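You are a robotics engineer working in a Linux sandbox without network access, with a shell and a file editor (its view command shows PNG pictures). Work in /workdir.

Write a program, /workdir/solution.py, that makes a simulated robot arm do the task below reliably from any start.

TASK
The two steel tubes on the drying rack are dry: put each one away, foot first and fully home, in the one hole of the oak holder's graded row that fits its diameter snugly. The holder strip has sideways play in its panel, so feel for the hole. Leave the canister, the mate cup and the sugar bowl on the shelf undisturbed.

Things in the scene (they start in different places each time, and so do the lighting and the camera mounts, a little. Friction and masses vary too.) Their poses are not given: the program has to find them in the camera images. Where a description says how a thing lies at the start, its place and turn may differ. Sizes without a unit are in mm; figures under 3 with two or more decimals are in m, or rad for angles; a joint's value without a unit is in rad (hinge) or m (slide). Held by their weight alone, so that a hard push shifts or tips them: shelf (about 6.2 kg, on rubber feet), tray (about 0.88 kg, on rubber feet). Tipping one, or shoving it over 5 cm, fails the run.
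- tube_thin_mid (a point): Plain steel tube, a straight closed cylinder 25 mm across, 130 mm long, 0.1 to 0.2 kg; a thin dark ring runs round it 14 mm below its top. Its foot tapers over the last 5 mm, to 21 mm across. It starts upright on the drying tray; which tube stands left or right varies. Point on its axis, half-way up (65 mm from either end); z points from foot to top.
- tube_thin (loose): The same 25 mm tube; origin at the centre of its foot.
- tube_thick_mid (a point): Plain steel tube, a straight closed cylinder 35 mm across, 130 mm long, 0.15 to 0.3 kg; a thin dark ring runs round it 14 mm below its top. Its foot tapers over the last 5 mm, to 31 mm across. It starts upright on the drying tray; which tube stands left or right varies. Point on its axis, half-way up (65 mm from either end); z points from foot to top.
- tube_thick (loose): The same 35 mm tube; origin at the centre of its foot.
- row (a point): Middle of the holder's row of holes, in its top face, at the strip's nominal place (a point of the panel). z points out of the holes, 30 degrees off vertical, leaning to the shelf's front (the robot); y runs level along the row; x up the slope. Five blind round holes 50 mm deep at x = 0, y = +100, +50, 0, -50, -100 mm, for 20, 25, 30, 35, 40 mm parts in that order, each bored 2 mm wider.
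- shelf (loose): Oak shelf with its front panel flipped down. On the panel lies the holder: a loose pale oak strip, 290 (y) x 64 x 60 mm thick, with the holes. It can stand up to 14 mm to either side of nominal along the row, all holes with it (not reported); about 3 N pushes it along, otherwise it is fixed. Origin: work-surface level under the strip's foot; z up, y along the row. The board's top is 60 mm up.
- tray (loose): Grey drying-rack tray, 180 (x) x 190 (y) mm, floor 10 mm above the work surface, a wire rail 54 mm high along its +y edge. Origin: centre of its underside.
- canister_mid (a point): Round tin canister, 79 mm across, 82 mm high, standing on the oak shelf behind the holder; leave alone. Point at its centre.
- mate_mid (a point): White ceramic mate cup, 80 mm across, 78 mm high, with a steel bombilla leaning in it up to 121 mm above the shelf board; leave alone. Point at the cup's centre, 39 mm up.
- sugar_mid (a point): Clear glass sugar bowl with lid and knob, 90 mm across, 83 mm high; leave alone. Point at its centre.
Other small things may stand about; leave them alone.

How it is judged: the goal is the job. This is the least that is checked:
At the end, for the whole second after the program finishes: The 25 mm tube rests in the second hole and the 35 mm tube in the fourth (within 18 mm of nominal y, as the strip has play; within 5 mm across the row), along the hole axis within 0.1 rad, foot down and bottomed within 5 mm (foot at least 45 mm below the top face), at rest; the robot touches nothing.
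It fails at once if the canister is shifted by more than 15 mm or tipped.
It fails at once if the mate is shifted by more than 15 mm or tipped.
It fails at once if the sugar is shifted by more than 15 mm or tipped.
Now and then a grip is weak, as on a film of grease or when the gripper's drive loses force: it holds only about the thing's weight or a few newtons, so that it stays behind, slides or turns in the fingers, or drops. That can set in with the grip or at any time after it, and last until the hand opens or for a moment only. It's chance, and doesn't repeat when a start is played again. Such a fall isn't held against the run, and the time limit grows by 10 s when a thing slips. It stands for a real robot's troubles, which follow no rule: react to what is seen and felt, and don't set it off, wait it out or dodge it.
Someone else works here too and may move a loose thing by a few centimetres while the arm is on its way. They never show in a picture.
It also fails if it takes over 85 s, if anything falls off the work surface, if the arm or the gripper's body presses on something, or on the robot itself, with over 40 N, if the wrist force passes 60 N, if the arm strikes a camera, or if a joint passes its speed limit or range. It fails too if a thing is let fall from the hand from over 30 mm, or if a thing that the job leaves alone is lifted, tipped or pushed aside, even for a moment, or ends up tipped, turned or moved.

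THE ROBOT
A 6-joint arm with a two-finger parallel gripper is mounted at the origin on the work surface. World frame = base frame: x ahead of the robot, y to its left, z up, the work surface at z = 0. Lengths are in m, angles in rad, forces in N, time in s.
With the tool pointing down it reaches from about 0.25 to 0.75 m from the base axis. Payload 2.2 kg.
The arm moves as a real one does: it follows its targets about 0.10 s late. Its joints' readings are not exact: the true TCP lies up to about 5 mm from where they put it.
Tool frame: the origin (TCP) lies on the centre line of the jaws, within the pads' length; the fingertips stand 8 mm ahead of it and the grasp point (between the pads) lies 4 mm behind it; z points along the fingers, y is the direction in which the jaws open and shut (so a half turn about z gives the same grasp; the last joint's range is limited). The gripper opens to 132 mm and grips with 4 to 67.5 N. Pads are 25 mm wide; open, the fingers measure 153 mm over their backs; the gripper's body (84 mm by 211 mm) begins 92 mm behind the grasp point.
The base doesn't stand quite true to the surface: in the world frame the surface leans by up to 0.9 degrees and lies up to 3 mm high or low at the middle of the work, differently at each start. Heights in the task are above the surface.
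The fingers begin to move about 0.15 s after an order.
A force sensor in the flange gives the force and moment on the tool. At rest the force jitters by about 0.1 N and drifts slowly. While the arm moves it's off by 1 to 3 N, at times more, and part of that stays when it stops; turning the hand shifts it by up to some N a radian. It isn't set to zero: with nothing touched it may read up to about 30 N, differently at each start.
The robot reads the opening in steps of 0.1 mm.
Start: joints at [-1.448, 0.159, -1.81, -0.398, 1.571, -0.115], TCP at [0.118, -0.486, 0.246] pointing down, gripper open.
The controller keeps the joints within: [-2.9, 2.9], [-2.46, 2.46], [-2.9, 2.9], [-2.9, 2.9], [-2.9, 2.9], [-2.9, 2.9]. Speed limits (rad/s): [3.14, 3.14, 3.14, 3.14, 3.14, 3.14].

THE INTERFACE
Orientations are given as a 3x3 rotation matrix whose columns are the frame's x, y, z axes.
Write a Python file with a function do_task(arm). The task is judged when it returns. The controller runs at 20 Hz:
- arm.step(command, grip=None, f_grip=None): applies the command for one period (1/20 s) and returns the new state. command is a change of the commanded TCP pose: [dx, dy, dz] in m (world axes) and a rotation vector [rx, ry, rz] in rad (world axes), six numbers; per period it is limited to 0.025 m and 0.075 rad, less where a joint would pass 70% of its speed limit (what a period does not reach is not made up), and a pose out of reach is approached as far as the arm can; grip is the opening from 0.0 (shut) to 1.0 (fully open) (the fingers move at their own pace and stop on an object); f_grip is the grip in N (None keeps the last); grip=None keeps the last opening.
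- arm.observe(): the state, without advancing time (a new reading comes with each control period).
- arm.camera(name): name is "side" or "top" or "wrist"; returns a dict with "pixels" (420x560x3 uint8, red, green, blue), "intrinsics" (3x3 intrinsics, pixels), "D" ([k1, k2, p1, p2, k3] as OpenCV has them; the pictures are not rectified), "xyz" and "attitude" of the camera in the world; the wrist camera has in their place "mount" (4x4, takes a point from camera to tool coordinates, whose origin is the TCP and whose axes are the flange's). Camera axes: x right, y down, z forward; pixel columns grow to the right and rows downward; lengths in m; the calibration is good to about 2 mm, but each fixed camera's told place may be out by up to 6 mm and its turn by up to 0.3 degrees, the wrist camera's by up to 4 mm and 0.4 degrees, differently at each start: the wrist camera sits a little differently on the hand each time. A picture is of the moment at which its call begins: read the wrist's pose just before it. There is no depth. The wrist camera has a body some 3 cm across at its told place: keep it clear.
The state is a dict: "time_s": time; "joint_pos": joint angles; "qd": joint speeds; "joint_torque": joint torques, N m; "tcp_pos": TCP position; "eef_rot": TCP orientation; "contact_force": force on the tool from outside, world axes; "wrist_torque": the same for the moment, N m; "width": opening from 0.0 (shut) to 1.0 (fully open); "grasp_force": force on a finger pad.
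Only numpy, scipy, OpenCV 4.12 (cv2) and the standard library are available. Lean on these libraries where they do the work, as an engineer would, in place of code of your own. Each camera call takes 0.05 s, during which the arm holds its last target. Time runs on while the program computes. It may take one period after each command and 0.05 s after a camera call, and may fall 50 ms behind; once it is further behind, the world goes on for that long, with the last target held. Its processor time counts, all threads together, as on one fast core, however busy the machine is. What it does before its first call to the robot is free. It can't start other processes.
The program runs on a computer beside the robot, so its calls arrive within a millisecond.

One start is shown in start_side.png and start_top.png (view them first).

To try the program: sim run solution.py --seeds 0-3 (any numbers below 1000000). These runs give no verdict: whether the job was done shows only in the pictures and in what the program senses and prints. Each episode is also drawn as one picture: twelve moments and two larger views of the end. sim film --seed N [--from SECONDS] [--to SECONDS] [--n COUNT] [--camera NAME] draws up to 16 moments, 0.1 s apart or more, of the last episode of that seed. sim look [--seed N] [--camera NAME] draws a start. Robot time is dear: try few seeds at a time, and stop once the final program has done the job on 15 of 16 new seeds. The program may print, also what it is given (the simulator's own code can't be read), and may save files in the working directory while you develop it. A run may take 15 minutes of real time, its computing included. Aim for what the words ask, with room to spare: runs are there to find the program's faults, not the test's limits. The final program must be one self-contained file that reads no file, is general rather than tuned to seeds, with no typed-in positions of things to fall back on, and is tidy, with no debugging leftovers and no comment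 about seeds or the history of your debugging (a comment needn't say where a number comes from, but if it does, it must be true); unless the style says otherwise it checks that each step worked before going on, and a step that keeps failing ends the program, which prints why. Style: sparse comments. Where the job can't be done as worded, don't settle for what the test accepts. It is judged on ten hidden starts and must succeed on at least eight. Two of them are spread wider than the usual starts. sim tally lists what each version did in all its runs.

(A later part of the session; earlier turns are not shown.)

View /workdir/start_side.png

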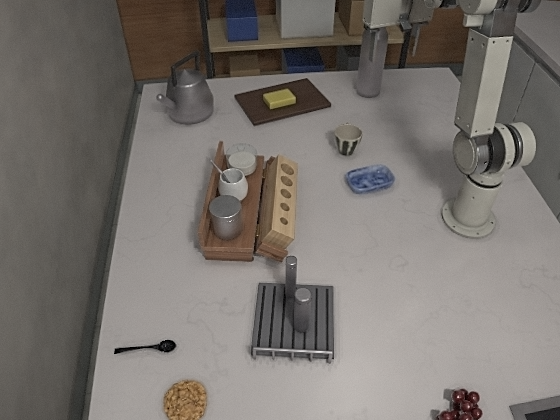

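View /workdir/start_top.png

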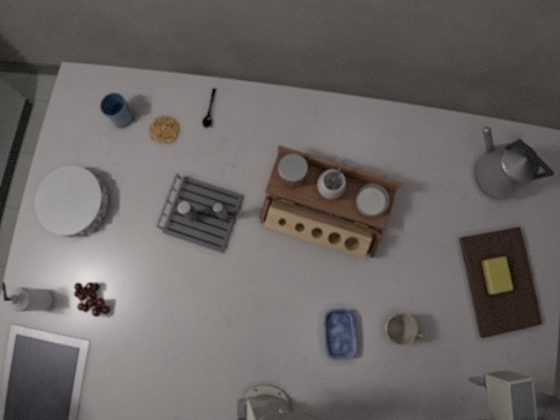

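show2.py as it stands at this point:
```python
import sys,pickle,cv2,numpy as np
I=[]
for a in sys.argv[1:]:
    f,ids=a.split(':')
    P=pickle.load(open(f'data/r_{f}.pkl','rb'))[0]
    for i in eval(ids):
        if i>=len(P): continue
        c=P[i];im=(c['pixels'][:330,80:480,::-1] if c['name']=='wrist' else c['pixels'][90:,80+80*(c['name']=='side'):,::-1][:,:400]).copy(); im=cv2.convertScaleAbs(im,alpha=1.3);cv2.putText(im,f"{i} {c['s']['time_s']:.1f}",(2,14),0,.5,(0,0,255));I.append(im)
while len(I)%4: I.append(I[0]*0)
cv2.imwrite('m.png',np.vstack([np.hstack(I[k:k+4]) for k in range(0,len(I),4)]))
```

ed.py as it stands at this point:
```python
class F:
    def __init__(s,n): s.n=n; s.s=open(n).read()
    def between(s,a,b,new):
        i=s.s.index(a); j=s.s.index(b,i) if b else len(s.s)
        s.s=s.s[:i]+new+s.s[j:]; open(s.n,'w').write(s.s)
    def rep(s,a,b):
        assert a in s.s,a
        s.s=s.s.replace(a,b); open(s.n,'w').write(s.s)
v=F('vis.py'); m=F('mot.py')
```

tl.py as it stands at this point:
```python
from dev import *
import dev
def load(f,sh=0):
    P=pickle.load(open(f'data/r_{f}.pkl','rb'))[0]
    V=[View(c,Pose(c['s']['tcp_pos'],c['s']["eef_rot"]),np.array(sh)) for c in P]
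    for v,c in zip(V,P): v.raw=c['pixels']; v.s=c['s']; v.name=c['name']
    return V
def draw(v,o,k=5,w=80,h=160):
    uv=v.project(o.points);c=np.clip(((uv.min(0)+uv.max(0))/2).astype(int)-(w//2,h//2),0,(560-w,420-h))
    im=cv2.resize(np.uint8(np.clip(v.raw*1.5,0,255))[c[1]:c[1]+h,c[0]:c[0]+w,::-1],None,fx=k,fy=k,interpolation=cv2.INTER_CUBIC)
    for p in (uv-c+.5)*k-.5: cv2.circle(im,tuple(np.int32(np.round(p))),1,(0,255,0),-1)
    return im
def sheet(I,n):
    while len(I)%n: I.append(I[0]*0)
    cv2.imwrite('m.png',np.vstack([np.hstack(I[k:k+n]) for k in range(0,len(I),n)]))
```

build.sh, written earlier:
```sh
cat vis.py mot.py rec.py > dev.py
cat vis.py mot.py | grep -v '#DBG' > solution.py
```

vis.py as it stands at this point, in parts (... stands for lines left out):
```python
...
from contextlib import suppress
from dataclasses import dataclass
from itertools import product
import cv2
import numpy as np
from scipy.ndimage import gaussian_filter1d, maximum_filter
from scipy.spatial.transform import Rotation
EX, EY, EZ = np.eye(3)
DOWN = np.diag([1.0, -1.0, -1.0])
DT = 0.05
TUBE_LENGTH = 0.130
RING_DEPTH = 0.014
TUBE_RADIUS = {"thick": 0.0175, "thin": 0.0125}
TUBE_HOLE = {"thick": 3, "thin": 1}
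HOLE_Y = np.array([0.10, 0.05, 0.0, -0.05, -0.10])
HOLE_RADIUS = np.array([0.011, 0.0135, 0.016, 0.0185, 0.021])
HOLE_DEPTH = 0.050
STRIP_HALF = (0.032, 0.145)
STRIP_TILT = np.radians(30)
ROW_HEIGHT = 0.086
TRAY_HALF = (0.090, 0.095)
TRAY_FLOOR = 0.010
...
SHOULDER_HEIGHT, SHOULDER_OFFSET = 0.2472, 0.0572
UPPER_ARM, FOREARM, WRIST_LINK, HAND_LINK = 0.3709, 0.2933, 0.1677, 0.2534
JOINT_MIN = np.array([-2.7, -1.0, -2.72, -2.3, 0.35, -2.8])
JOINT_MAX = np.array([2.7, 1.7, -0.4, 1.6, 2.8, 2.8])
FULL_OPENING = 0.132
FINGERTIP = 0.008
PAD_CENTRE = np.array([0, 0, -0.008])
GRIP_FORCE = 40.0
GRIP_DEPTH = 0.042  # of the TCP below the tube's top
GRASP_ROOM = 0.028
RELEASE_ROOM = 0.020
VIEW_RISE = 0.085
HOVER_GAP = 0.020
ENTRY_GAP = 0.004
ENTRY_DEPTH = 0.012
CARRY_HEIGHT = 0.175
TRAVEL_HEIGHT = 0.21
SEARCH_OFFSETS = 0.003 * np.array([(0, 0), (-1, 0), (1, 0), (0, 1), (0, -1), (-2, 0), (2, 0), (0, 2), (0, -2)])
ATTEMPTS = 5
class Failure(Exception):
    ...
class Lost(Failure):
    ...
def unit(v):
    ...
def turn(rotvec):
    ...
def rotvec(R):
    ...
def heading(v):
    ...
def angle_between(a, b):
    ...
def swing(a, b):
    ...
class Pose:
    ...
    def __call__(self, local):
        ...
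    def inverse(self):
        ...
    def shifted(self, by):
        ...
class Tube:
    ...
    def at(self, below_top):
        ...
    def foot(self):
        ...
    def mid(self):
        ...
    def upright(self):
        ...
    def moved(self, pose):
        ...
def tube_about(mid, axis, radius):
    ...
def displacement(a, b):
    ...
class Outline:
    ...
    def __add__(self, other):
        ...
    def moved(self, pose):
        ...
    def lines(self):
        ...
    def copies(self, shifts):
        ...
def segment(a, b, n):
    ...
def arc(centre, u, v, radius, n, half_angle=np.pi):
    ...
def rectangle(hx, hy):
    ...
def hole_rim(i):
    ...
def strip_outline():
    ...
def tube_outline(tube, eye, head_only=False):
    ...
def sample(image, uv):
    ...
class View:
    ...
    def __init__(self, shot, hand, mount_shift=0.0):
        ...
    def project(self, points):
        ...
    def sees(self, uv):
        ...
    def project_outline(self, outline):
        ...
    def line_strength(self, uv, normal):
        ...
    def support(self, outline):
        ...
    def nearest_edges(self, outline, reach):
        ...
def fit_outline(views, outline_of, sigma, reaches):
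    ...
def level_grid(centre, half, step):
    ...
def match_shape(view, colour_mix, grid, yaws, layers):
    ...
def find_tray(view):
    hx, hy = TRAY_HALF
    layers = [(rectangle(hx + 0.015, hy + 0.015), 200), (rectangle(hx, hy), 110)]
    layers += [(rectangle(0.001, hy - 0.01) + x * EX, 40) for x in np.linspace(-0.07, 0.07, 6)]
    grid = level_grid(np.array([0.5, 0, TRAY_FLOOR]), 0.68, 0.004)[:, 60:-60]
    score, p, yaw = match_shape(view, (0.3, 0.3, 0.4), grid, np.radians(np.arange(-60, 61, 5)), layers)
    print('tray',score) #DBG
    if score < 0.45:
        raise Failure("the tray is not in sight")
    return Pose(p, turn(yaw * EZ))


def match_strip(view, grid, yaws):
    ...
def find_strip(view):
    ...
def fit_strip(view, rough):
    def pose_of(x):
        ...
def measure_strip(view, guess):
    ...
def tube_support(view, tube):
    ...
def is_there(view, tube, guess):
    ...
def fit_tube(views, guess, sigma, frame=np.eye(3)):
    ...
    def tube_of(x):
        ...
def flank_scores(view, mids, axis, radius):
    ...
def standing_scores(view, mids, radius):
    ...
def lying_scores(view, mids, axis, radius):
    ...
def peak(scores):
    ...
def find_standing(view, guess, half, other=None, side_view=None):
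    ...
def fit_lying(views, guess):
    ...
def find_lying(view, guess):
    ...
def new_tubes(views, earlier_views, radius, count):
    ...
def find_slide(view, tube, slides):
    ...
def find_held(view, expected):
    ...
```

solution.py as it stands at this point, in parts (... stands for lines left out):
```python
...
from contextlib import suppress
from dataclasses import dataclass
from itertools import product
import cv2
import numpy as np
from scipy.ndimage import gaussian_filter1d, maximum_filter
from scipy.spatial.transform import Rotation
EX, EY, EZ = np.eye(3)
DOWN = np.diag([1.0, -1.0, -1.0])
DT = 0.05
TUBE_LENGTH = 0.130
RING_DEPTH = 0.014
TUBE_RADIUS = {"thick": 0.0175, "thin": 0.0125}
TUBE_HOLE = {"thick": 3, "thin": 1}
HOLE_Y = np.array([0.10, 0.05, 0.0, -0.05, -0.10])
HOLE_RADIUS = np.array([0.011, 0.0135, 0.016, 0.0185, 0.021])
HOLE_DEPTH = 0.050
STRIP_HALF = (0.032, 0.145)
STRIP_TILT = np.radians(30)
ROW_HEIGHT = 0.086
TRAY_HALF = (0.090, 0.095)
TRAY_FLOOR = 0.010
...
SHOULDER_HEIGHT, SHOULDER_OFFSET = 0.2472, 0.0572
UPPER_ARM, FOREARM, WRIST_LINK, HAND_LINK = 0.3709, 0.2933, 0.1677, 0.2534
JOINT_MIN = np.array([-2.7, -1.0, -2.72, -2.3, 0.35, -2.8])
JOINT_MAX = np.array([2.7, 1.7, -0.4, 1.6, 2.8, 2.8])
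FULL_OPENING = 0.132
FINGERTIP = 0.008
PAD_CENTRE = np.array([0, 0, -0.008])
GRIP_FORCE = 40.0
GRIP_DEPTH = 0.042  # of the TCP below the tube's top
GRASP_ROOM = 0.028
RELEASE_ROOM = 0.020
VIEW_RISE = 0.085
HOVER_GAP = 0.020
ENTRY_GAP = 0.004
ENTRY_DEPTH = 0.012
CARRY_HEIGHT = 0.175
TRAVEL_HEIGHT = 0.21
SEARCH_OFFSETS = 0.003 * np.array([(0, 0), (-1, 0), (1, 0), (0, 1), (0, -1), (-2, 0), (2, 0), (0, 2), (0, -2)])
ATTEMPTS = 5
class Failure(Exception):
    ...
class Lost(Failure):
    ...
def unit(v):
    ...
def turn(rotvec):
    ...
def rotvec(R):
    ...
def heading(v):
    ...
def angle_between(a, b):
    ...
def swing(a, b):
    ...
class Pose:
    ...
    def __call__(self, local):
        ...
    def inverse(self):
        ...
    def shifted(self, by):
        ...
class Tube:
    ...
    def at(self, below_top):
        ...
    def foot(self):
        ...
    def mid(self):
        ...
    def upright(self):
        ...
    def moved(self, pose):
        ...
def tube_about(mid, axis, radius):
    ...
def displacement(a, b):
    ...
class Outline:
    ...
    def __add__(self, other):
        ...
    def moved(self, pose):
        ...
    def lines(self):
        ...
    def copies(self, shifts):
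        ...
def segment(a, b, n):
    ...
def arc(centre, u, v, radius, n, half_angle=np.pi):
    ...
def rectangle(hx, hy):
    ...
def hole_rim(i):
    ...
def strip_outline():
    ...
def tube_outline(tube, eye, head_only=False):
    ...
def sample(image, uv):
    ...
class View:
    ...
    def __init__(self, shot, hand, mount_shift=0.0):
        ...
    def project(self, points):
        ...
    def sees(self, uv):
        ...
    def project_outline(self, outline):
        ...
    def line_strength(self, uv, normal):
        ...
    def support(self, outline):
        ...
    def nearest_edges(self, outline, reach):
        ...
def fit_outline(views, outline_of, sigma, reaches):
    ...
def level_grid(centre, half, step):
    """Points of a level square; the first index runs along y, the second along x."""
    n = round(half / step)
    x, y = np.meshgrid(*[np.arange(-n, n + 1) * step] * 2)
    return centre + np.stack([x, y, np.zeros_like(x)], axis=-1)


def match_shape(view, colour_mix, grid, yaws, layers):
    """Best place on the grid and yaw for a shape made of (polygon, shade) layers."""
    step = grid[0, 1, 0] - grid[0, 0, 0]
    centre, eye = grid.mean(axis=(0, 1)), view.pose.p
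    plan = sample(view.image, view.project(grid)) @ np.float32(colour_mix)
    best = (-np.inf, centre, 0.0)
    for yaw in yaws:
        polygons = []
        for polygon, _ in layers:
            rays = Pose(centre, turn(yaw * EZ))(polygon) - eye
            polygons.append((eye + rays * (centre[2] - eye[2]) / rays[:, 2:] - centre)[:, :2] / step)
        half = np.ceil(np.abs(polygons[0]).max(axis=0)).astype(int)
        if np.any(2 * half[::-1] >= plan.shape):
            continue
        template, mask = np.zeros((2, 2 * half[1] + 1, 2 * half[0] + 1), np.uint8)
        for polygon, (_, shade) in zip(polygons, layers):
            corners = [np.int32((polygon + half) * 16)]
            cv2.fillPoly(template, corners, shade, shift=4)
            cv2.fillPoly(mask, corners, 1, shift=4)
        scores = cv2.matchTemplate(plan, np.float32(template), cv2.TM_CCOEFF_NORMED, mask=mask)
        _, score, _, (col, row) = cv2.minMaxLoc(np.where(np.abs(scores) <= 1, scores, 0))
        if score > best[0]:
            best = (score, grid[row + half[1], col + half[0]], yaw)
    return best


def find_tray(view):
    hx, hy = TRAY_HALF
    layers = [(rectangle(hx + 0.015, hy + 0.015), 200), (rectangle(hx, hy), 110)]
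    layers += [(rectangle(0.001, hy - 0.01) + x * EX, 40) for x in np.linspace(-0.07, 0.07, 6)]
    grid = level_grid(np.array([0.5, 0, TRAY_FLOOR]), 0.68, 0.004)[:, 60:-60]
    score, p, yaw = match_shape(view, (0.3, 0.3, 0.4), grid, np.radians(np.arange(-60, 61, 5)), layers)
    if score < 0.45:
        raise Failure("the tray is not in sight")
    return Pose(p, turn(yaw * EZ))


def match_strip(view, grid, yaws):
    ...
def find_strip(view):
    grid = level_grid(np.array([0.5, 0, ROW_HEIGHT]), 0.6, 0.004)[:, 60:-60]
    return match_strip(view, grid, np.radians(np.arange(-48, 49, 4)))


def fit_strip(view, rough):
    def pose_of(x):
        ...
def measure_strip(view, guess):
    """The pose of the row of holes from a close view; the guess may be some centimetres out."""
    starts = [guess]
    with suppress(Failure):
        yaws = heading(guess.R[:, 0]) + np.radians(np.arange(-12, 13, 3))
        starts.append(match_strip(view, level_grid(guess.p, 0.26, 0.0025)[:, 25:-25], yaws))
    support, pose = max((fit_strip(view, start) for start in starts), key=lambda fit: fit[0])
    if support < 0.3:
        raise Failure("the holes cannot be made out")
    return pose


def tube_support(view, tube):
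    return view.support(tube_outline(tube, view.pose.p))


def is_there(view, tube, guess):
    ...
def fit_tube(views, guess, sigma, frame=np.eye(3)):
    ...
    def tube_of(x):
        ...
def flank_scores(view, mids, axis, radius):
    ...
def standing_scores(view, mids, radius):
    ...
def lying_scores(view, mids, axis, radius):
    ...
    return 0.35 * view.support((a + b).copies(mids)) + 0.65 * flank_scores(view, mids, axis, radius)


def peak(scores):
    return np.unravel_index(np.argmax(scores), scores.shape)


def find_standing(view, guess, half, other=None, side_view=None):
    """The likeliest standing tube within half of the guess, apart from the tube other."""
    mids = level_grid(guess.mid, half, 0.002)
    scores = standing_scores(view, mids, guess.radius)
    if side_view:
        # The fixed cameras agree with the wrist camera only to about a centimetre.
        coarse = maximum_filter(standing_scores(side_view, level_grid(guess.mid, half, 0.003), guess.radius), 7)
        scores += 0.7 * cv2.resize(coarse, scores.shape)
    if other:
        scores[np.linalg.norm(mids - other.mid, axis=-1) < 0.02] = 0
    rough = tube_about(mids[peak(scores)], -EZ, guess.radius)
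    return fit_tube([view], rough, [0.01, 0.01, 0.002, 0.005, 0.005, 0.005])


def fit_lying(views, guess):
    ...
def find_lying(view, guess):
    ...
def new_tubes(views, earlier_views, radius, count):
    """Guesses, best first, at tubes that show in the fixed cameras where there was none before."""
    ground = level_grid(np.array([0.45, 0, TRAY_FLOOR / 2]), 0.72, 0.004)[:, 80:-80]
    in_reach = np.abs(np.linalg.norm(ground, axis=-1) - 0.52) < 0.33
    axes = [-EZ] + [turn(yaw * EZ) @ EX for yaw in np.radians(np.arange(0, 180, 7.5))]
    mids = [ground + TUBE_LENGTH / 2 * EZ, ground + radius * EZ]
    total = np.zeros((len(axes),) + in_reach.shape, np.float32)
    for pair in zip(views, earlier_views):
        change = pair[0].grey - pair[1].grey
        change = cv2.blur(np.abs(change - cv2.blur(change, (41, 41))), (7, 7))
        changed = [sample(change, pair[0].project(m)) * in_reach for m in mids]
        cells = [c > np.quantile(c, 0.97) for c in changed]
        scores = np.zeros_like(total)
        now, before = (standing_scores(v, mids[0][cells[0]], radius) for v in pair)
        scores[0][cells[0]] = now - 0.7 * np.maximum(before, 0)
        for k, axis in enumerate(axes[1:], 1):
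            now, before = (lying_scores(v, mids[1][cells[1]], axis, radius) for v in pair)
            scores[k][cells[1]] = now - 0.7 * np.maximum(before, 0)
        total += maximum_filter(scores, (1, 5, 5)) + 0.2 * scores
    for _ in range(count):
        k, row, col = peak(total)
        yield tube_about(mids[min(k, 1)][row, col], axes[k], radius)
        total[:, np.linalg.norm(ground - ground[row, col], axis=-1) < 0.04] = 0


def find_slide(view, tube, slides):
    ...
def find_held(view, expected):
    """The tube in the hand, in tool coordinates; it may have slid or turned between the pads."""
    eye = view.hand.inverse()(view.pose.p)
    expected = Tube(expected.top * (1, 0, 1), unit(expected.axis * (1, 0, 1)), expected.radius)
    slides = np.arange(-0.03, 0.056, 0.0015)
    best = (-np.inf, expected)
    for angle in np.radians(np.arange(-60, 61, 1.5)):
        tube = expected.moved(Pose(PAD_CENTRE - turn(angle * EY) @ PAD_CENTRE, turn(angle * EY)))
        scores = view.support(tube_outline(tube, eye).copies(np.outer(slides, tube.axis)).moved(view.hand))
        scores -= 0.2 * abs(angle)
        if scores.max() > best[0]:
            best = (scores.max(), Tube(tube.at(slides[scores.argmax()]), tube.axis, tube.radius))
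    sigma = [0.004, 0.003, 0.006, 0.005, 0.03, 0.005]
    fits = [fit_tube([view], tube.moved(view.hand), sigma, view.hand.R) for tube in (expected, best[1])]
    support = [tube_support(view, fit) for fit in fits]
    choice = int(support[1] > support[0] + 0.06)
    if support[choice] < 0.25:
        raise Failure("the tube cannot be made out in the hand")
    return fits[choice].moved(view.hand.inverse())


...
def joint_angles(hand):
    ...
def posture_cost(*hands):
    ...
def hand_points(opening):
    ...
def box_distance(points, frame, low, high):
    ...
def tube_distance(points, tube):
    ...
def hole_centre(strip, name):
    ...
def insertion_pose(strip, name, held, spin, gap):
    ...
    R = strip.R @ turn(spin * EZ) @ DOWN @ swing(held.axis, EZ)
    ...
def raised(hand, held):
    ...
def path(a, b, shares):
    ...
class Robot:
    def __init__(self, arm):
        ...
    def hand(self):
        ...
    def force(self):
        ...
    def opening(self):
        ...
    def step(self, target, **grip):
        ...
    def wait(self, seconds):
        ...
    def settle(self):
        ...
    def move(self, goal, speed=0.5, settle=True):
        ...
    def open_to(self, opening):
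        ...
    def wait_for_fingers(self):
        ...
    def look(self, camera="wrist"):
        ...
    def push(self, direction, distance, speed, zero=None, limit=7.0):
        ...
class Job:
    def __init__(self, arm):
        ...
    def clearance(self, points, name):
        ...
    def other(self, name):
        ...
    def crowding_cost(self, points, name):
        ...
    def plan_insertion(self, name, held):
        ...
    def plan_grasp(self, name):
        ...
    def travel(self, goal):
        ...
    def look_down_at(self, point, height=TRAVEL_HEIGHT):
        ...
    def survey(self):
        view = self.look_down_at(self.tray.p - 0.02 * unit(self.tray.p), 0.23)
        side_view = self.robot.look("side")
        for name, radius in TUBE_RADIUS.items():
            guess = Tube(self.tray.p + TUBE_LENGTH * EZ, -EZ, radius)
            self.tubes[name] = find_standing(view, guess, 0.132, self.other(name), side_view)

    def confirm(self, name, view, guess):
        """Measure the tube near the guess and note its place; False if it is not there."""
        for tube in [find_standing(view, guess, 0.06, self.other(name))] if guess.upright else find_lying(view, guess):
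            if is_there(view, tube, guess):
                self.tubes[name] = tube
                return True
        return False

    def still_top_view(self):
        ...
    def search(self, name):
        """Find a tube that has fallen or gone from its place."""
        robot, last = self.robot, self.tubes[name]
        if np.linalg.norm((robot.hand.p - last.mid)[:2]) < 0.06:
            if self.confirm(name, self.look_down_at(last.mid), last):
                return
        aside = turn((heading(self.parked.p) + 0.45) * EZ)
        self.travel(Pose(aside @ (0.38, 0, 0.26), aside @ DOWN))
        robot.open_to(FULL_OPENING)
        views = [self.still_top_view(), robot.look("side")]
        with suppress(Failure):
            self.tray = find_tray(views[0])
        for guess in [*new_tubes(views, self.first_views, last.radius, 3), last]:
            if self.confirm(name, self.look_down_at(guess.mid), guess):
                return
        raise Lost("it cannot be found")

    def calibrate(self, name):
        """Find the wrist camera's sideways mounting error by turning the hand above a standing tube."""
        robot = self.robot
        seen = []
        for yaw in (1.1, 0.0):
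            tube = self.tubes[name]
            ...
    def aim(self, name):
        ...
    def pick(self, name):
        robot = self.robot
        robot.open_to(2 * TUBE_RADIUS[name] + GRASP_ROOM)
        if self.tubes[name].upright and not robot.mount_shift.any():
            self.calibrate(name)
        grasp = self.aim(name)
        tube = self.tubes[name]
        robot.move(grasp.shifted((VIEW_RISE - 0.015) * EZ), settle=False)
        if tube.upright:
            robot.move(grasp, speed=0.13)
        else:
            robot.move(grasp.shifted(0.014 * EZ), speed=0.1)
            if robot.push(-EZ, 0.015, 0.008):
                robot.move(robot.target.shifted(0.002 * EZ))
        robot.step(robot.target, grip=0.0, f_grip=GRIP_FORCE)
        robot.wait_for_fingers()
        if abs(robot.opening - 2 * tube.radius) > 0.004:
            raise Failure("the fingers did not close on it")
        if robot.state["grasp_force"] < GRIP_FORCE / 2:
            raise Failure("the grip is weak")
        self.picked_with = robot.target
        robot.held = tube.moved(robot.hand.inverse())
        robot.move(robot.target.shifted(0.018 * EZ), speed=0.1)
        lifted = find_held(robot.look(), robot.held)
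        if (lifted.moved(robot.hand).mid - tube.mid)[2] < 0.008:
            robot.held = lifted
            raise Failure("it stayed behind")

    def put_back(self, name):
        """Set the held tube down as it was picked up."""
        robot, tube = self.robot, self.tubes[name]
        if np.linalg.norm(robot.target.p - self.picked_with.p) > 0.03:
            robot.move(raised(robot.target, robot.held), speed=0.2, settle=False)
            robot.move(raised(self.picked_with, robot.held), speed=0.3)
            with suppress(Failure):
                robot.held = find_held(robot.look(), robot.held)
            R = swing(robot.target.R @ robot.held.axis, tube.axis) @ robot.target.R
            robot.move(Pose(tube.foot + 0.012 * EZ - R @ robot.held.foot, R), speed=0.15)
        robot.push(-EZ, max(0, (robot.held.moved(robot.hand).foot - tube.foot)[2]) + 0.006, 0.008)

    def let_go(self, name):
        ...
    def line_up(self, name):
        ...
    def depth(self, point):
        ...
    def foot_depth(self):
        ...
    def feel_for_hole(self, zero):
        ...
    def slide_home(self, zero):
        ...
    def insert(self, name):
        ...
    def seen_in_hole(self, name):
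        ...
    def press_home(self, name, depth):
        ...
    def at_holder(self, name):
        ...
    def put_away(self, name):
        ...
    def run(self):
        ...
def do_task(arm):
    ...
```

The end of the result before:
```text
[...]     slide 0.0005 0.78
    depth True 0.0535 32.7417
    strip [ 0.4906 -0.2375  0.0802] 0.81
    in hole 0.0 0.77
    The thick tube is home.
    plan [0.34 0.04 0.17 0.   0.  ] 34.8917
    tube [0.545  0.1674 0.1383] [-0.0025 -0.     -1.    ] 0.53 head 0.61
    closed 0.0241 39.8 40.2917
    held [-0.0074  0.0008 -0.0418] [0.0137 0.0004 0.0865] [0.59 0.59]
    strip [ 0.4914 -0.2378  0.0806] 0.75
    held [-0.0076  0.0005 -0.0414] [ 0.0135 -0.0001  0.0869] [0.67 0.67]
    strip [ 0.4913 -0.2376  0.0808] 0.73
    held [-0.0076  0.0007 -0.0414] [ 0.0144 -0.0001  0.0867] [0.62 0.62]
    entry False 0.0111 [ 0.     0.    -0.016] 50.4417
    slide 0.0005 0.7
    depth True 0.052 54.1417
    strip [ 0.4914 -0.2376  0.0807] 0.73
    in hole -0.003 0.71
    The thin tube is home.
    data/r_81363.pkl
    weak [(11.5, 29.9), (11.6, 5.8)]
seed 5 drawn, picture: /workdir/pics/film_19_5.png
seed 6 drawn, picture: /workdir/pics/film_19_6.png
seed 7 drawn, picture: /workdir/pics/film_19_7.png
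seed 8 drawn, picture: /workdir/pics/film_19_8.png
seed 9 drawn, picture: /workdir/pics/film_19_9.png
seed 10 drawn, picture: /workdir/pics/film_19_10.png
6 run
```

```bash
cd /workdir; python3 -c "
import pickle,numpy as np
np.set_printoptions(precision=2,suppress=True)
for s in pickle.load(open(f'data/r_81363.pkl','rb'))[1]:
  if 11.2<s['time_s']<13.3: print(round(s['time_s'],2),round(s['tcp_pos'][2],4),round(s['width']*132,1),round(s['grasp_force'],1),s['contact_force'])"; python3 show2.py '81363:6,7,8' '65835:2,3,4,11,17'; sim film --seed 10 --from 11.2 --to 14 --n 12 --camera wrist
```

View /workdir/m.png

```text
11.22 0.0966 45.5 0.0 [ 3.61 10.81  7.78]
11.27 0.0966 34.4 40.1 [5.64 7.63 7.6 ]
11.32 0.0966 34.2 39.8 [ 3.53 10.66  7.83]
11.37 0.0966 34.2 39.8 [ 3.77 10.77  7.33]
11.42 0.0966 34.2 39.8 [ 3.84 10.6   7.3 ]
11.47 0.0966 34.2 29.9 [ 4.47 10.36  7.92]
11.52 0.0966 34.5 7.6 [ 3.64 10.97  7.93]
11.57 0.0966 34.5 5.8 [ 5.2  10.9   7.97]
11.62 0.0968 34.5 5.7 [ 4.56 10.11  7.24]
11.67 0.0976 34.5 5.6 [ 4.1  11.19  6.38]
11.72 0.0992 34.5 5.6 [ 4.06 10.2   5.89]
11.77 0.102 34.5 5.6 [ 4.07 10.64  6.05]
11.82 0.1051 34.5 5.6 [ 4.13 10.61  6.27]
11.87 0.108 34.5 5.6 [ 3.97 10.41  7.21]
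11.92 0.1105 34.5 5.6 [ 3.44 10.54  6.48]
11.97 0.1124 34.5 5.6 [ 4.54 10.72  6.38]
12.02 0.1138 34.5 5.6 [ 4.32 11.03  6.68]
12.07 0.1146 34.5 5.6 [ 4.34 11.14  6.76]
12.12 0.1149 34.5 5.6 [ 4.61 10.87  7.09]
12.17 0.1149 34.5 5.6 [ 4.5  10.69  7.13]
12.22 0.1149 34.5 5.6 [ 4.58 10.57  6.98]
12.27 0.1149 34.5 5.6 [ 4.53 10.7   6.92]
12.32 0.1149 34.5 5.6 [ 4.26 10.51  6.55]
12.37 0.1149 34.5 5.6 [ 4.64 10.54  6.74]
12.42 0.1149 34.5 5.6 [ 4.5  10.57  6.8 ]
12.47 0.1149 34.5 5.6 [ 4.14 10.57  6.64]
12.52 0.115 34.5 5.6 [ 4.36 10.63  6.8 ]
12.57 0.115 34.5 5.6 [ 4.16 10.77  6.58]
12.62 0.115 34.5 5.6 [ 4.42 10.6   6.62]
12.67 0.115 34.5 5.6 [ 4.38 10.75  6.58]
12.77 0.115 34.5 5.6 [ 4.29 10.63  6.65]
12.82 0.115 34.5 5.6 [ 4.72 10.71  6.94]
12.87 0.1155 34.5 5.6 [ 4.62 10.07  5.94]
12.92 0.1175 34.5 5.6 [ 4.94 10.46  6.11]
12.97 0.1214 34.5 5.6 [ 4.38 10.67  6.12]
13.02 0.1268 34.5 5.6 [ 4.78 10.51  5.19]
13.07 0.1335 34.5 5.6 [ 4.75 11.34  5.54]
13.12 0.1412 34.5 5.6 [ 4.24 10.29  6.4 ]
13.17 0.1499 32.6 0.7 [4.02 9.68 6.05]
13.22 0.1596 11.7 0.0 [ 3.91 10.61  6.88]
13.27 0.1698 4.1 0.0 [ 4.14 10.35  6.64]
picture: /workdir/pics/part_0_10.png
```

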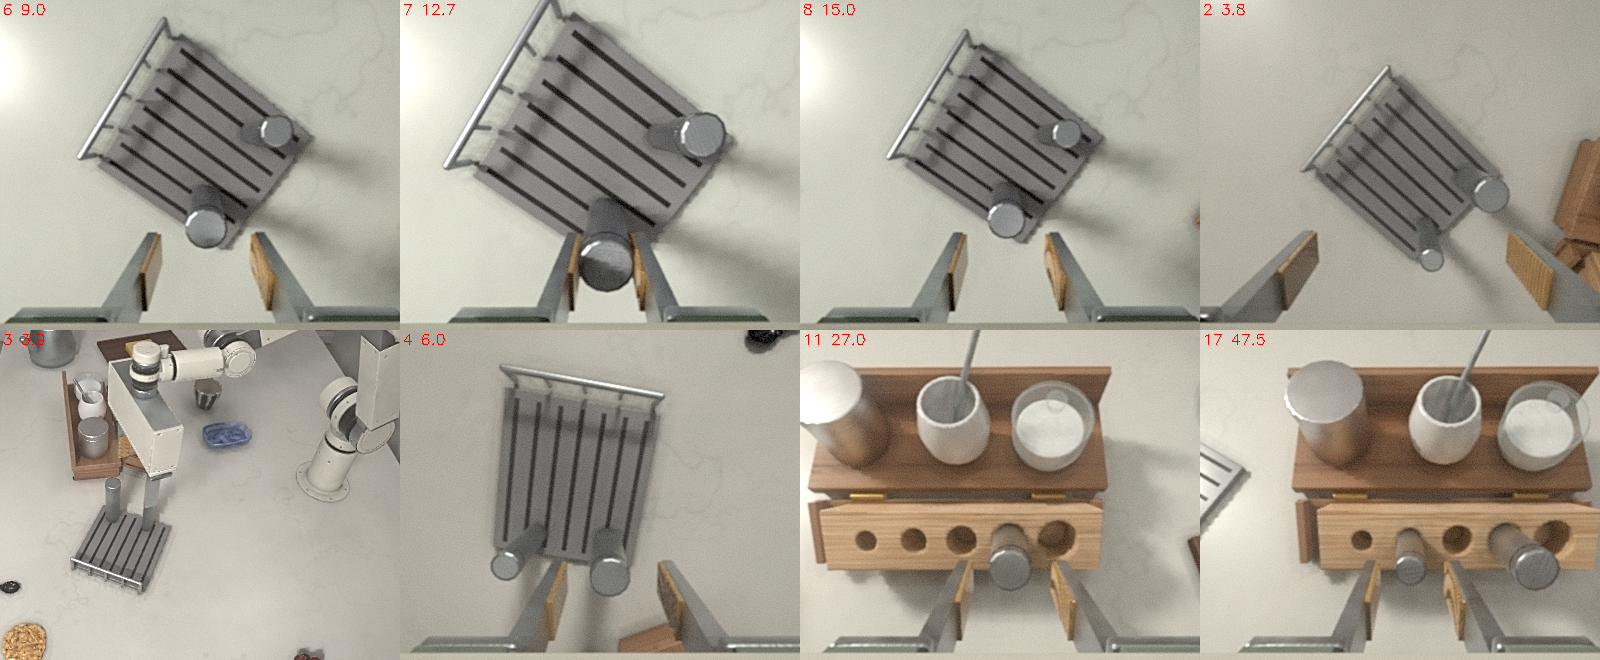

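```bash
cd /workdir; python3 - <<'E'
from ed import *
v.between("def find_tray","    print('tray'",'''def find_tray(view, guess=None):
    hx, hy = TRAY_HALF
    layers = [(rectangle(hx + 0.015, hy + 0.015), 200), (rectangle(hx, hy), 110)]
    layers += [(rectangle(0.001, hy - 0.01) + x * EX, 40) for x in np.linspace(-0.07, 0.07, 6)]
    if guess:
        grid, yaws = level_grid(guess.p, 0.22, 0.004), heading(guess.R[:, 0]) + np.radians(np.arange(-20, 21, 2.5))
    else:
        grid, yaws = work_area(TRAY_FLOOR), np.radians(np.arange(-60, 61, 5))
    score, p, yaw = match_shape(view, (0.3, 0.3, 0.4), grid, yaws, layers)
''')
v.rep("print('tray',score)","print('tray',p,round(score,2))")
v.rep('''def match_shape''','''def work_area(height):
    """A level grid over everything in front of the robot that it can reach."""
    return level_grid(np.array([0.48, 0, height]), 0.68, 0.004)[:, 60:-60]


def match_shape''')
v.rep('''    grid = level_grid(np.array([0.5, 0, ROW_HEIGHT]), 0.6, 0.004)[:, 60:-60]
    return match_strip(view, grid,''','''    return match_strip(view, work_area(ROW_HEIGHT),''')
v.rep("level_grid(np.array([0.45, 0, TRAY_FLOOR / 2]), 0.72, 0.004)[:, 80:-80]","work_area(TRAY_FLOOR / 2)")
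v.between("def find_standing","    if other:",'''def find_standing(view, mids, radius, other=None, side_view=None):
    """The likeliest standing tube with its middle on the grid mids, apart from the tube other."""
    scores = standing_scores(view, mids, radius)
    if side_view:
        # The fixed cameras agree with the wrist camera only to about a centimetre.
        scores += 0.7 * maximum_filter(standing_scores(side_view, mids, radius), 11)
''')
v.rep("-EZ, guess.radius)\n    return fit_tube([view], rough, [0.01, 0.01, 0.002","-EZ, radius)\n    return fit_tube([view], rough, [0.01, 0.01, 0.002")
v.rep('''        scores = view.support(tube_outline(tube, eye).copies(np.outer(slides, tube.axis)).moved(view.hand))
        scores -= 0.2 * abs(angle)
''','''        if np.linalg.norm(np.cross(eye - tube.top, tube.axis)) < 2 * tube.radius:
            continue  # seen end-on, only the top shows, and that fits at any angle
        outlines = tube_outline(tube, eye).copies(np.outer(slides, tube.axis))
        scores = view.support(outlines.moved(view.hand)) - 0.2 * abs(angle)
''')
m.between("        for name, radius in TUBE_RADIUS.items():","            if is_there",'''        with suppress(Failure):
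            self.tray = find_tray(view, self.tray)
        mids = self.tray(level_grid(TUBE_LENGTH / 2 * EZ, 0.1, 0.002))
        for name, radius in TUBE_RADIUS.items():
            self.tubes[name] = find_standing(view, mids, radius, self.other(name), side_view)

    def confirm(self, name, view, guess):
        """Measure the tube near the guess and note its place; False if it is not there."""
        if guess.upright:
            candidates = [find_standing(view, level_grid(guess.mid, 0.06, 0.002), guess.radius, self.other(name))]
        else:
            candidates = find_lying(view, guess)
        for tube in candidates:
''')
m.between('''        lifted = find_held''','''    def put_back''','''        gripped, robot.held = robot.held, find_held(robot.look(), robot.held)
        if displacement(gripped, robot.held) > 0.012 or robot.state["grasp_force"] < GRIP_FORCE / 2:
            raise Failure("the grip gave way on lifting")
        robot.held = gripped

''')
m.rep('''        if np.linalg.norm(robot.target.p - self.picked_with.p) > 0.03:''','''        if np.linalg.norm(robot.target.p - self.picked_with.p) > 0.03:''')
E
sh build.sh; cat > t5.py <<'E'
from tl import *
V=load('81363',(.0023,.0015,0));find_held(V[7],Tube(-.042*EZ,EZ,.0175))
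for f in '04683 07300 e2 e3 e4 85223 24868 94037 67402 65835 81363'.split()[2:]:
    V=load(f);T=find_tray(V[2],find_tray(V[0]));mids=T(level_grid(.065*EZ,.1,.002));a=find_standing(V[2],mids,.0175,None,V[3]);find_standing(V[2],mids,.0125,a,V[3])
E
python3 t5.py
cat > cfg.txt <<'E'
{'85223':('exec','''
_s=Job.slide_home
Job.slide_home=lambda s,z:_s(s,z) and s.robot.held.radius<.015
_m=measure_strip
def measure_strip(v,g):
    p=_m(v,g); return p.shifted(p.R@((0.001,.0048,0) if v.hand.p[1]>-.2 else (0,0,0)))
'''),
'24868':('exec','''
_l=Job.line_up
_n=[]
def _lu(s,n):
    _l(s,n); _n.append(1)
    if len(_n)==1: raise Failure("TEST")
Job.line_up=_lu
'''),
'94037':('drop',1,75)}
E
sim run dev.py --seeds 5-7
```

```text
held [ 0.0005  0.0004 -0.0225] [-0.0004  0.0004  0.1075] [0.3  0.61]
tray [0.556 0.284 0.01 ] 0.71
tray [0.548 0.276 0.01 ] 0.65
standing [0.5877 0.3155 0.075 ] 0.97 2nd 0.69
standing [0.5771 0.2263 0.075 ] 0.88 2nd 0.7
tray [0.592 0.184 0.01 ] 0.71
tray [0.6   0.184 0.01 ] 0.65
standing [0.6307 0.1278 0.075 ] 0.92 2nd 0.66
standing [0.5811 0.2381 0.075 ] 0.98 2nd 0.63
tray [0.564 0.22  0.01 ] 0.75
tray [0.568 0.22  0.01 ] 0.67
standing [0.603  0.2352 0.075 ] 0.96 2nd 0.69
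standing [0.5792 0.1711 0.075 ] 1.05 2nd 0.56
tray [0.476 0.18  0.01 ] 0.7
tray [0.484 0.176 0.01 ] 0.61
standing [0.5129 0.1099 0.075 ] 1.18 2nd 0.69
standing [0.4592 0.1841 0.075 ] 1.03 2nd 0.6
tray [0.572 0.216 0.01 ] 0.76
tray [0.576 0.212 0.01 ] 0.7
standing [0.5157 0.2574 0.075 ] 1.09 2nd 0.64
standing [0.6237 0.2299 0.075 ] 1.07 2nd 0.73
tray [0.476 0.312 0.01 ] 0.74
tray [0.484 0.312 0.01 ] 0.71
standing [0.4157 0.3582 0.075 ] 1.28 2nd 0.6
standing [0.4347 0.2555 0.075 ] 1.1 2nd 0.7
tray [0.452 0.156 0.01 ] 0.68
tray [0.452 0.152 0.01 ] 0.66
standing [0.4032 0.1628 0.075 ] 1.05 2nd 0.85
standing [0.4676 0.1117 0.075 ] 1.17 2nd 0.69
tray [0.564 0.192 0.01 ] 0.68
tray [0.568 0.184 0.01 ] 0.65
standing [0.5896 0.1121 0.075 ] 0.82 2nd 0.79
standing [0.5074 0.1439 0.075 ] 0.85 2nd 0.59
tray [0.504 0.208 0.01 ] 0.7
tray [0.508 0.204 0.01 ] 0.65
standing [0.4512 0.1879 0.075 ] 0.95 2nd 0.81
standing [0.5434 0.1695 0.075 ] 1.15 2nd 0.71
seed 5: ran (68.24 s, 1.09 s of it while the program computed)
  peaks (forces smoothed over 0.04 s; joint_speed as a share of its limit): {'wrist_N': 16.76, 'joint_speed': 0.54}
  printed:
    tray [0.476 0.18  0.01 ] 0.7
    tray [0.484 0.176 0.01 ] 0.61
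    standing [0.5129 0.1099 0.075 ] 1.15 2nd 0.67
    standing [0.4592 0.1841 0.075 ] 1.02 2nd 0.63
    tube [0.5115 0.1146 0.14  ] [-0.0029  0.0033 -1.    ] 0.59 head 0.59
    tube [0.5115 0.1106 0.1409] [ 0.0002  0.001  -1.    ] 0.55 head 0.56
    shift [-0.0028 -0.0029  0.    ]
    plan [0.   0.04 0.   0.   0.  ] 7.775
    tube [0.5086 0.1128 0.1418] [-0.      0.0008 -1.    ] 0.58 head 0.61
    closed 0.0341 39.9 11.025
    held [-0.0003 -0.0002 -0.0387] [-0.0008 -0.0008  0.0913] [0.65 0.65]
    strip [ 0.64   -0.1944  0.0747] 0.57
    held [-0.0009 -0.0002 -0.0372] [-0.0021 -0.0004  0.0928] [0.7 0.7]
    strip [ 0.6395 -0.1944  0.0766] 0.74
    held [-0.0007 -0.0002 -0.0377] [-0.0009 -0.0008  0.0923] [0.7 0.7]
    entry False 0.011 [-0.    -0.    -0.016] 21.15
    slide 0.0 0.56
    depth True 0.0523 24.95
    strip [ 0.6396 -0.1944  0.0762] 0.73
    in hole -0.003 0.63
    pressed True 0.05050319616533944
    The thick tube is home.
    plan [0.01 0.04 0.   0.   0.  ] 34.0
    tube [0.4539 0.1858 0.1382] [ 0.0017 -0.0027 -1.    ] 0.45 head 0.54
    closed 0.0241 40.0 39.3
    held [ 0.0009 -0.0002 -0.0436] [ 0.0007 -0.0002  0.0864] [0.61 0.61]
    strip [ 0.6399 -0.1949  0.076 ] 0.52
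    held [ 0.0001 -0.0002 -0.0418] [-0.0002 -0.0006  0.0882] [0.74 0.74]
    strip [ 0.6401 -0.1944  0.0759] 0.59
    held [ 0.0001 -0.0003 -0.0418] [ 0.0003 -0.0006  0.0882] [0.67 0.67]
    entry True 0.0006 [ 0.     0.    -0.006] 48.6417
    entry True 0.0008 [-0.0031 -0.     -0.0044] 49.9917
    entry True 0.0007 [ 0.003  -0.     -0.0045] 51.3917
    entry True 0.0007 [-0.0003  0.003  -0.0043] 52.7417
    entry False 0.0073 [-0.    -0.003 -0.01 ] 54.5417
    slide 0.0 0.59
    depth True 0.0507 58.2917
    strip [ 0.64   -0.1945  0.0762] 0.6
    in hole -0.005 0.27
    pressed True 0.050525868342467584
    The thin tube is home.
    data/r_85223.pkl
    weak [(32.9, 0.0), (65.9, 0.0)]
seed 6: ran (72.51 s, 1.31 s of it while the program computed)
  peaks (forces smoothed over 0.04 s; joint_speed as a share of its limit): {'wrist_N': 13.46, 'joint_speed': 0.42}
  printed:
    tray [0.572 0.216 0.01 ] 0.76
    tray [0.576 0.212 0.01 ] 0.7
    standing [0.5157 0.2574 0.075 ] 1.09 2nd 0.64
    standing [0.6237 0.2299 0.075 ] 1.07 2nd 0.7
    tube [0.5207 0.2577 0.1408] [-0.0052  0.0028 -1.    ] 0.6 head 0.63
    tube [0.5186 0.2559 0.1409] [-0.0021  0.0005 -1.    ] 0.51 head 0.73
    shift [ 0.0007 -0.0025  0.    ]
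    plan [0.   0.04 0.   0.   0.  ] 7.9083
    tube [0.5187 0.2586 0.1417] [-0.0008  0.0002 -1.    ] 0.49 head 0.73
    closed 0.034 39.9 11.1583
    held [ 0.0007  0.0006 -0.0431] [-0.0008  0.0005  0.0869] [0.47 0.47]
    strip [ 0.5157 -0.2212  0.0859] 0.65
    held [ 0.0007  0.0007 -0.043 ] [0.     0.0003 0.087 ] [0.6 0.6]
    strip [ 0.5161 -0.2206  0.0855] 0.81
    held [ 0.0005  0.0006 -0.0427] [-0.0005 -0.0001  0.0873] [0.62 0.62]
    Trouble with the thick tube at 19.7 s: TEST.
    held [ 0.0007  0.0005 -0.043 ] [-0.0012  0.0001  0.087 ] [0.55 0.55]
    plan [0.   0.04 0.   0.   0.  ] 28.875
    tube [0.5216 0.2592 0.1426] [ 0.0013 -0.0011 -1.    ] 0.49 head 0.75
    closed 0.0341 39.9 32.525
    held [ 0.0004  0.0006 -0.0426] [-0.0011  0.0005  0.0874] [0.51 0.51]
    strip [ 0.5157 -0.2211  0.0861] 0.69
    held [ 0.0003  0.0008 -0.0422] [-0.0017 -0.0001  0.0878] [0.58 0.57]
    strip [ 0.5161 -0.2206  0.0854] 0.81
    held [ 0.0001  0.0005 -0.042 ] [-0.001  -0.0003  0.088 ] [0.6  0.61]
    entry False 0.011 [ 0.    -0.    -0.016] 43.5167
    slide 0.001 0.77
    depth True 0.0533 47.4667
    strip [ 0.516  -0.2205  0.0856] 0.81
    in hole 0.0 0.75
    The thick tube is home.
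    plan [0.22 0.04 0.   0.   0.  ] 49.6167
    tube [0.621  0.2299 0.1397] [ 0.0006  0.0016 -1.    ] 0.46 head 0.54
    closed 0.024 40.0 55.2167
    held [ 0.0012  0.0006 -0.0442] [0.0002 0.0002 0.0858] [0.53 0.53]
    strip [ 0.5167 -0.221   0.086 ] 0.62
    held [ 0.0012  0.0004 -0.0436] [-0.0008 -0.      0.0863] [0.66 0.66]
    strip [ 0.5169 -0.2207  0.0862] 0.64
    held [ 0.0013  0.0004 -0.044 ] [ 0.0002 -0.0001  0.086 ] [0.62 0.62]
    entry False 0.011 [ 0.     0.    -0.016] 65.4
    slide 0.0005 0.69
    depth True 0.0528 69.3
    strip [ 0.5169 -0.2208  0.0862] 0.66
    in hole -0.009 0.7
    The thin tube is home.
    data/r_24868.pkl
    weak []
seed 7: stopped at 85.00 s: out of time (85.0 s, 2.23 s of it while the program computed)
  peaks (forces smoothed over 0.04 s; joint_speed as a share of its limit): {'wrist_N': 11.65, 'joint_speed': 0.53}
  printed:
    tray [0.476 0.312 0.01 ] 0.74
    tray [0.484 0.312 0.01 ] 0.71
    standing [0.4177 0.3584 0.075 ] 1.3 2nd 0.57
    standing [0.4347 0.2555 0.075 ] 1.09 2nd 0.67
    tube [0.4198 0.3576 0.1406] [-0.0009  0.0016 -1.    ] 0.5 head 0.52
    tube [0.4188 0.3576 0.1419] [ 0.0025  0.0023 -1.    ] 0.58 head 0.69
    shift [ 0.0009 -0.0007  0.    ]
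    plan [0.   0.04 0.   0.   0.  ] 8.9833
    tube [0.4191 0.3588 0.1428] [ 0.0041  0.0031 -1.    ] 0.63 head 0.78
    closed 0.0341 40.0 12.2333
    held [ 0.0013  0.0001 -0.0437] [ 0.002  -0.0001  0.0863] [0.62 0.62]
    TEST DROP [0.4283 0.2334 0.2649] 15.6333
    Trouble with the thick tube at 16.2 s: it slipped out of the fingers.
    motion 16.904724
    motion 4.3251057
    tray [0.472 0.312 0.01 ] 0.76
    guess 14 [0.464 0.04  0.005] 1.5699308
    guess 13 [0.46  0.08  0.005] 1.0927404
    guess 13 [0.464 0.    0.005] 1.0798202
      ends [0.53, 0.54]
    tube [0.4555 0.1013 0.0196] [ 0.123  -0.9843  0.1267] 0.54 head 0.39
      ends [0.4, 0.41]
    tube [0.4557 0.116  0.0291] [ 0.111  -0.9935  0.0254] 0.41 head 0.12
      ends [0.36, 0.19]
    tube [ 0.4699 -0.0378  0.0192] [-0.0797  0.9921  0.0965] 0.36 head 0.29
    plan [ 3.44  0.04  1.05  0.   -1.31] 22.8333
      ends [0.51, 0.45]
    tube [ 0.4644 -0.027   0.0181] [-0.0689  0.9975  0.0123] 0.51 head 0.19
      ends [0.53, 0.51]
    stereo [ 0.4644 -0.0268  0.017 ] [-0.0681  0.9975  0.0184] 0.51
    plan [ 2.8   0.04  0.79 -0.26  0.  ] 26.1333
      ends [0.48, 0.51]
    tube [0.4573 0.1077 0.0076] [ 0.0376 -0.9914  0.1252] 0.51 head 0.44
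      ends [0.44, 0.31]
    tube [ 0.4517 -0.0173  0.0109] [-0.0838  0.9895  0.1173] 0.44 head 0.41
      ends [0.45, 0.38]
    tube [ 0.4644 -0.0138  0.0126] [-0.076   0.9963  0.0406] 0.45 head 0.42
      ends [0.33, 0.26]
    tube [ 0.4406 -0.0153  0.0196] [-0.0324  0.9988 -0.0375] 0.33 head 0.2
    Trouble with the thick tube at 27.4 s: it is not where it was.
      ends [0.63, 0.59]
    tube [ 0.4689 -0.0269  0.0261] [-0.103   0.994  -0.0379] 0.63 head 0.45
    plan [ 2.74  0.04  0.79 -0.26  0.  ] 31.5833
      ends [0.45, 0.5]
    tube [0.4562 0.1017 0.0153] [ 0.0277 -0.9882  0.1503] 0.5 head 0.42
      ends [0.49, 0.41]
    tube [ 0.4648 -0.0205  0.0119] [-0.0817  0.9931  0.0836] 0.49 head 0.5
      ends [0.52, 0.39]
    tube [ 0.4551 -0.0217  0.0156] [-0.1342  0.9829  0.1262] 0.52 head 0.66
      ends [0.22, 0.2]
    tube [ 0.4506 -0.0175  0.0263] [-0.119   0.992  -0.0431] 0.22 head 0.08
    Trouble with the thick tube at 35.1 s: it is not where it was.
      ends [0.62, 0.54]
    tube [ 0.4686 -0.0269  0.0259] [-0.097   0.9948 -0.0326] 0.62 head 0.47
    plan [ 2.73  0.04  0.79 -0.26  0.  ] 39.1833
      ends [0.41, 0.38]
    tube [ 0.4632 -0.0229  0.0202] [-0.0644  0.9979 -0.0015] 0.41 head 0.25
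      ends [0.46, 0.51]
    tube [0.4563 0.1018 0.0148] [ 0.026  -0.9868  0.1597] 0.51 head 0.46
      ends [0.34, 0.28]
    tube [ 0.4484 -0.02    0.0326] [-0.0493  0.9933 -0.1043] 0.34 head 0.24
      ends [0.46, 0.27]
    tube [ 0.4437 -0.0222  0.0117] [-0.0846  0.9885  0.1256] 0.46 head 0.61
    Trouble with the thick tube at 42.7 s: it is not where it was.
      ends [0.58, 0.56]
    tube [ 0.4685 -0.0268  0.0254] [-0.0985  0.9947 -0.0294] 0.58 head 0.41
    plan [ 2.74  0.04  0.79 -0.26  0.  ] 46.85
      ends [0.54, 0.42]
    tube [ 0.4665 -0.0178  0.0067] [-0.103   0.9851  0.1374] 0.54 head 0.65
      ends [0.45, 0.43]
    tube [ 0.4637 -0.0278  0.0194] [-0.0656  0.9978  0.0038] 0.45 head 0.32
      ends [0.51, 0.48]
    stereo [ 0.4645 -0.027   0.0166] [-0.0701  0.9974  0.0192] 0.46
    closed 0.034 40.0 55.4333
    held [-0.0315 -0.0002 -0.0269] [ 0.059  -0.0009  0.0665] [0.7 0.7]
    strip [ 0.5241 -0.2465  0.0812] 0.82
    held [-0.0311  0.0001 -0.0271] [ 0.0594 -0.0006  0.0663] [0.78 0.77]
    strip [ 0.5245 -0.2462  0.0806] 0.79
    held [-0.0308 -0.0001 -0.0275] [ 0.0599 -0.0005  0.0656] [0.64 0.64]
    entry False 0.011 [-0.     0.    -0.016] 66.95
    slide 0.0 0.72
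    depth True 0.0498 70.3
    strip [ 0.5245 -0.2461  0.0805] 0.76
    in hole -0.002 0.8
    The thick tube is home.
    plan [0.04 0.04 0.   0.   0.  ] 72.45
    tube [0.4357 0.2584 0.1423] [ 0.0038  0.001  -1.    ] 0.57 head 0.66
    closed 0.0241 39.9 78.05
    held [ 0.0009  0.0002 -0.0425] [0.0011 0.0002 0.0875] [0.65 0.65]
    strip [ 0.523  -0.2483  0.0806] 0.57
    held [ 0.0005  0.0001 -0.0419] [ 0.0005 -0.0001  0.0881] [0.68 0.68]
    data/r_94037.pkl
    weak [(54.0, 3.3), (54.0, 4.9)]
seed 5 drawn, picture: /workdir/pics/film_22_5.png
seed 6 drawn, picture: /workdir/pics/film_22_6.png
seed 7 drawn, picture: /workdir/pics/film_22_7.png
3 run
```

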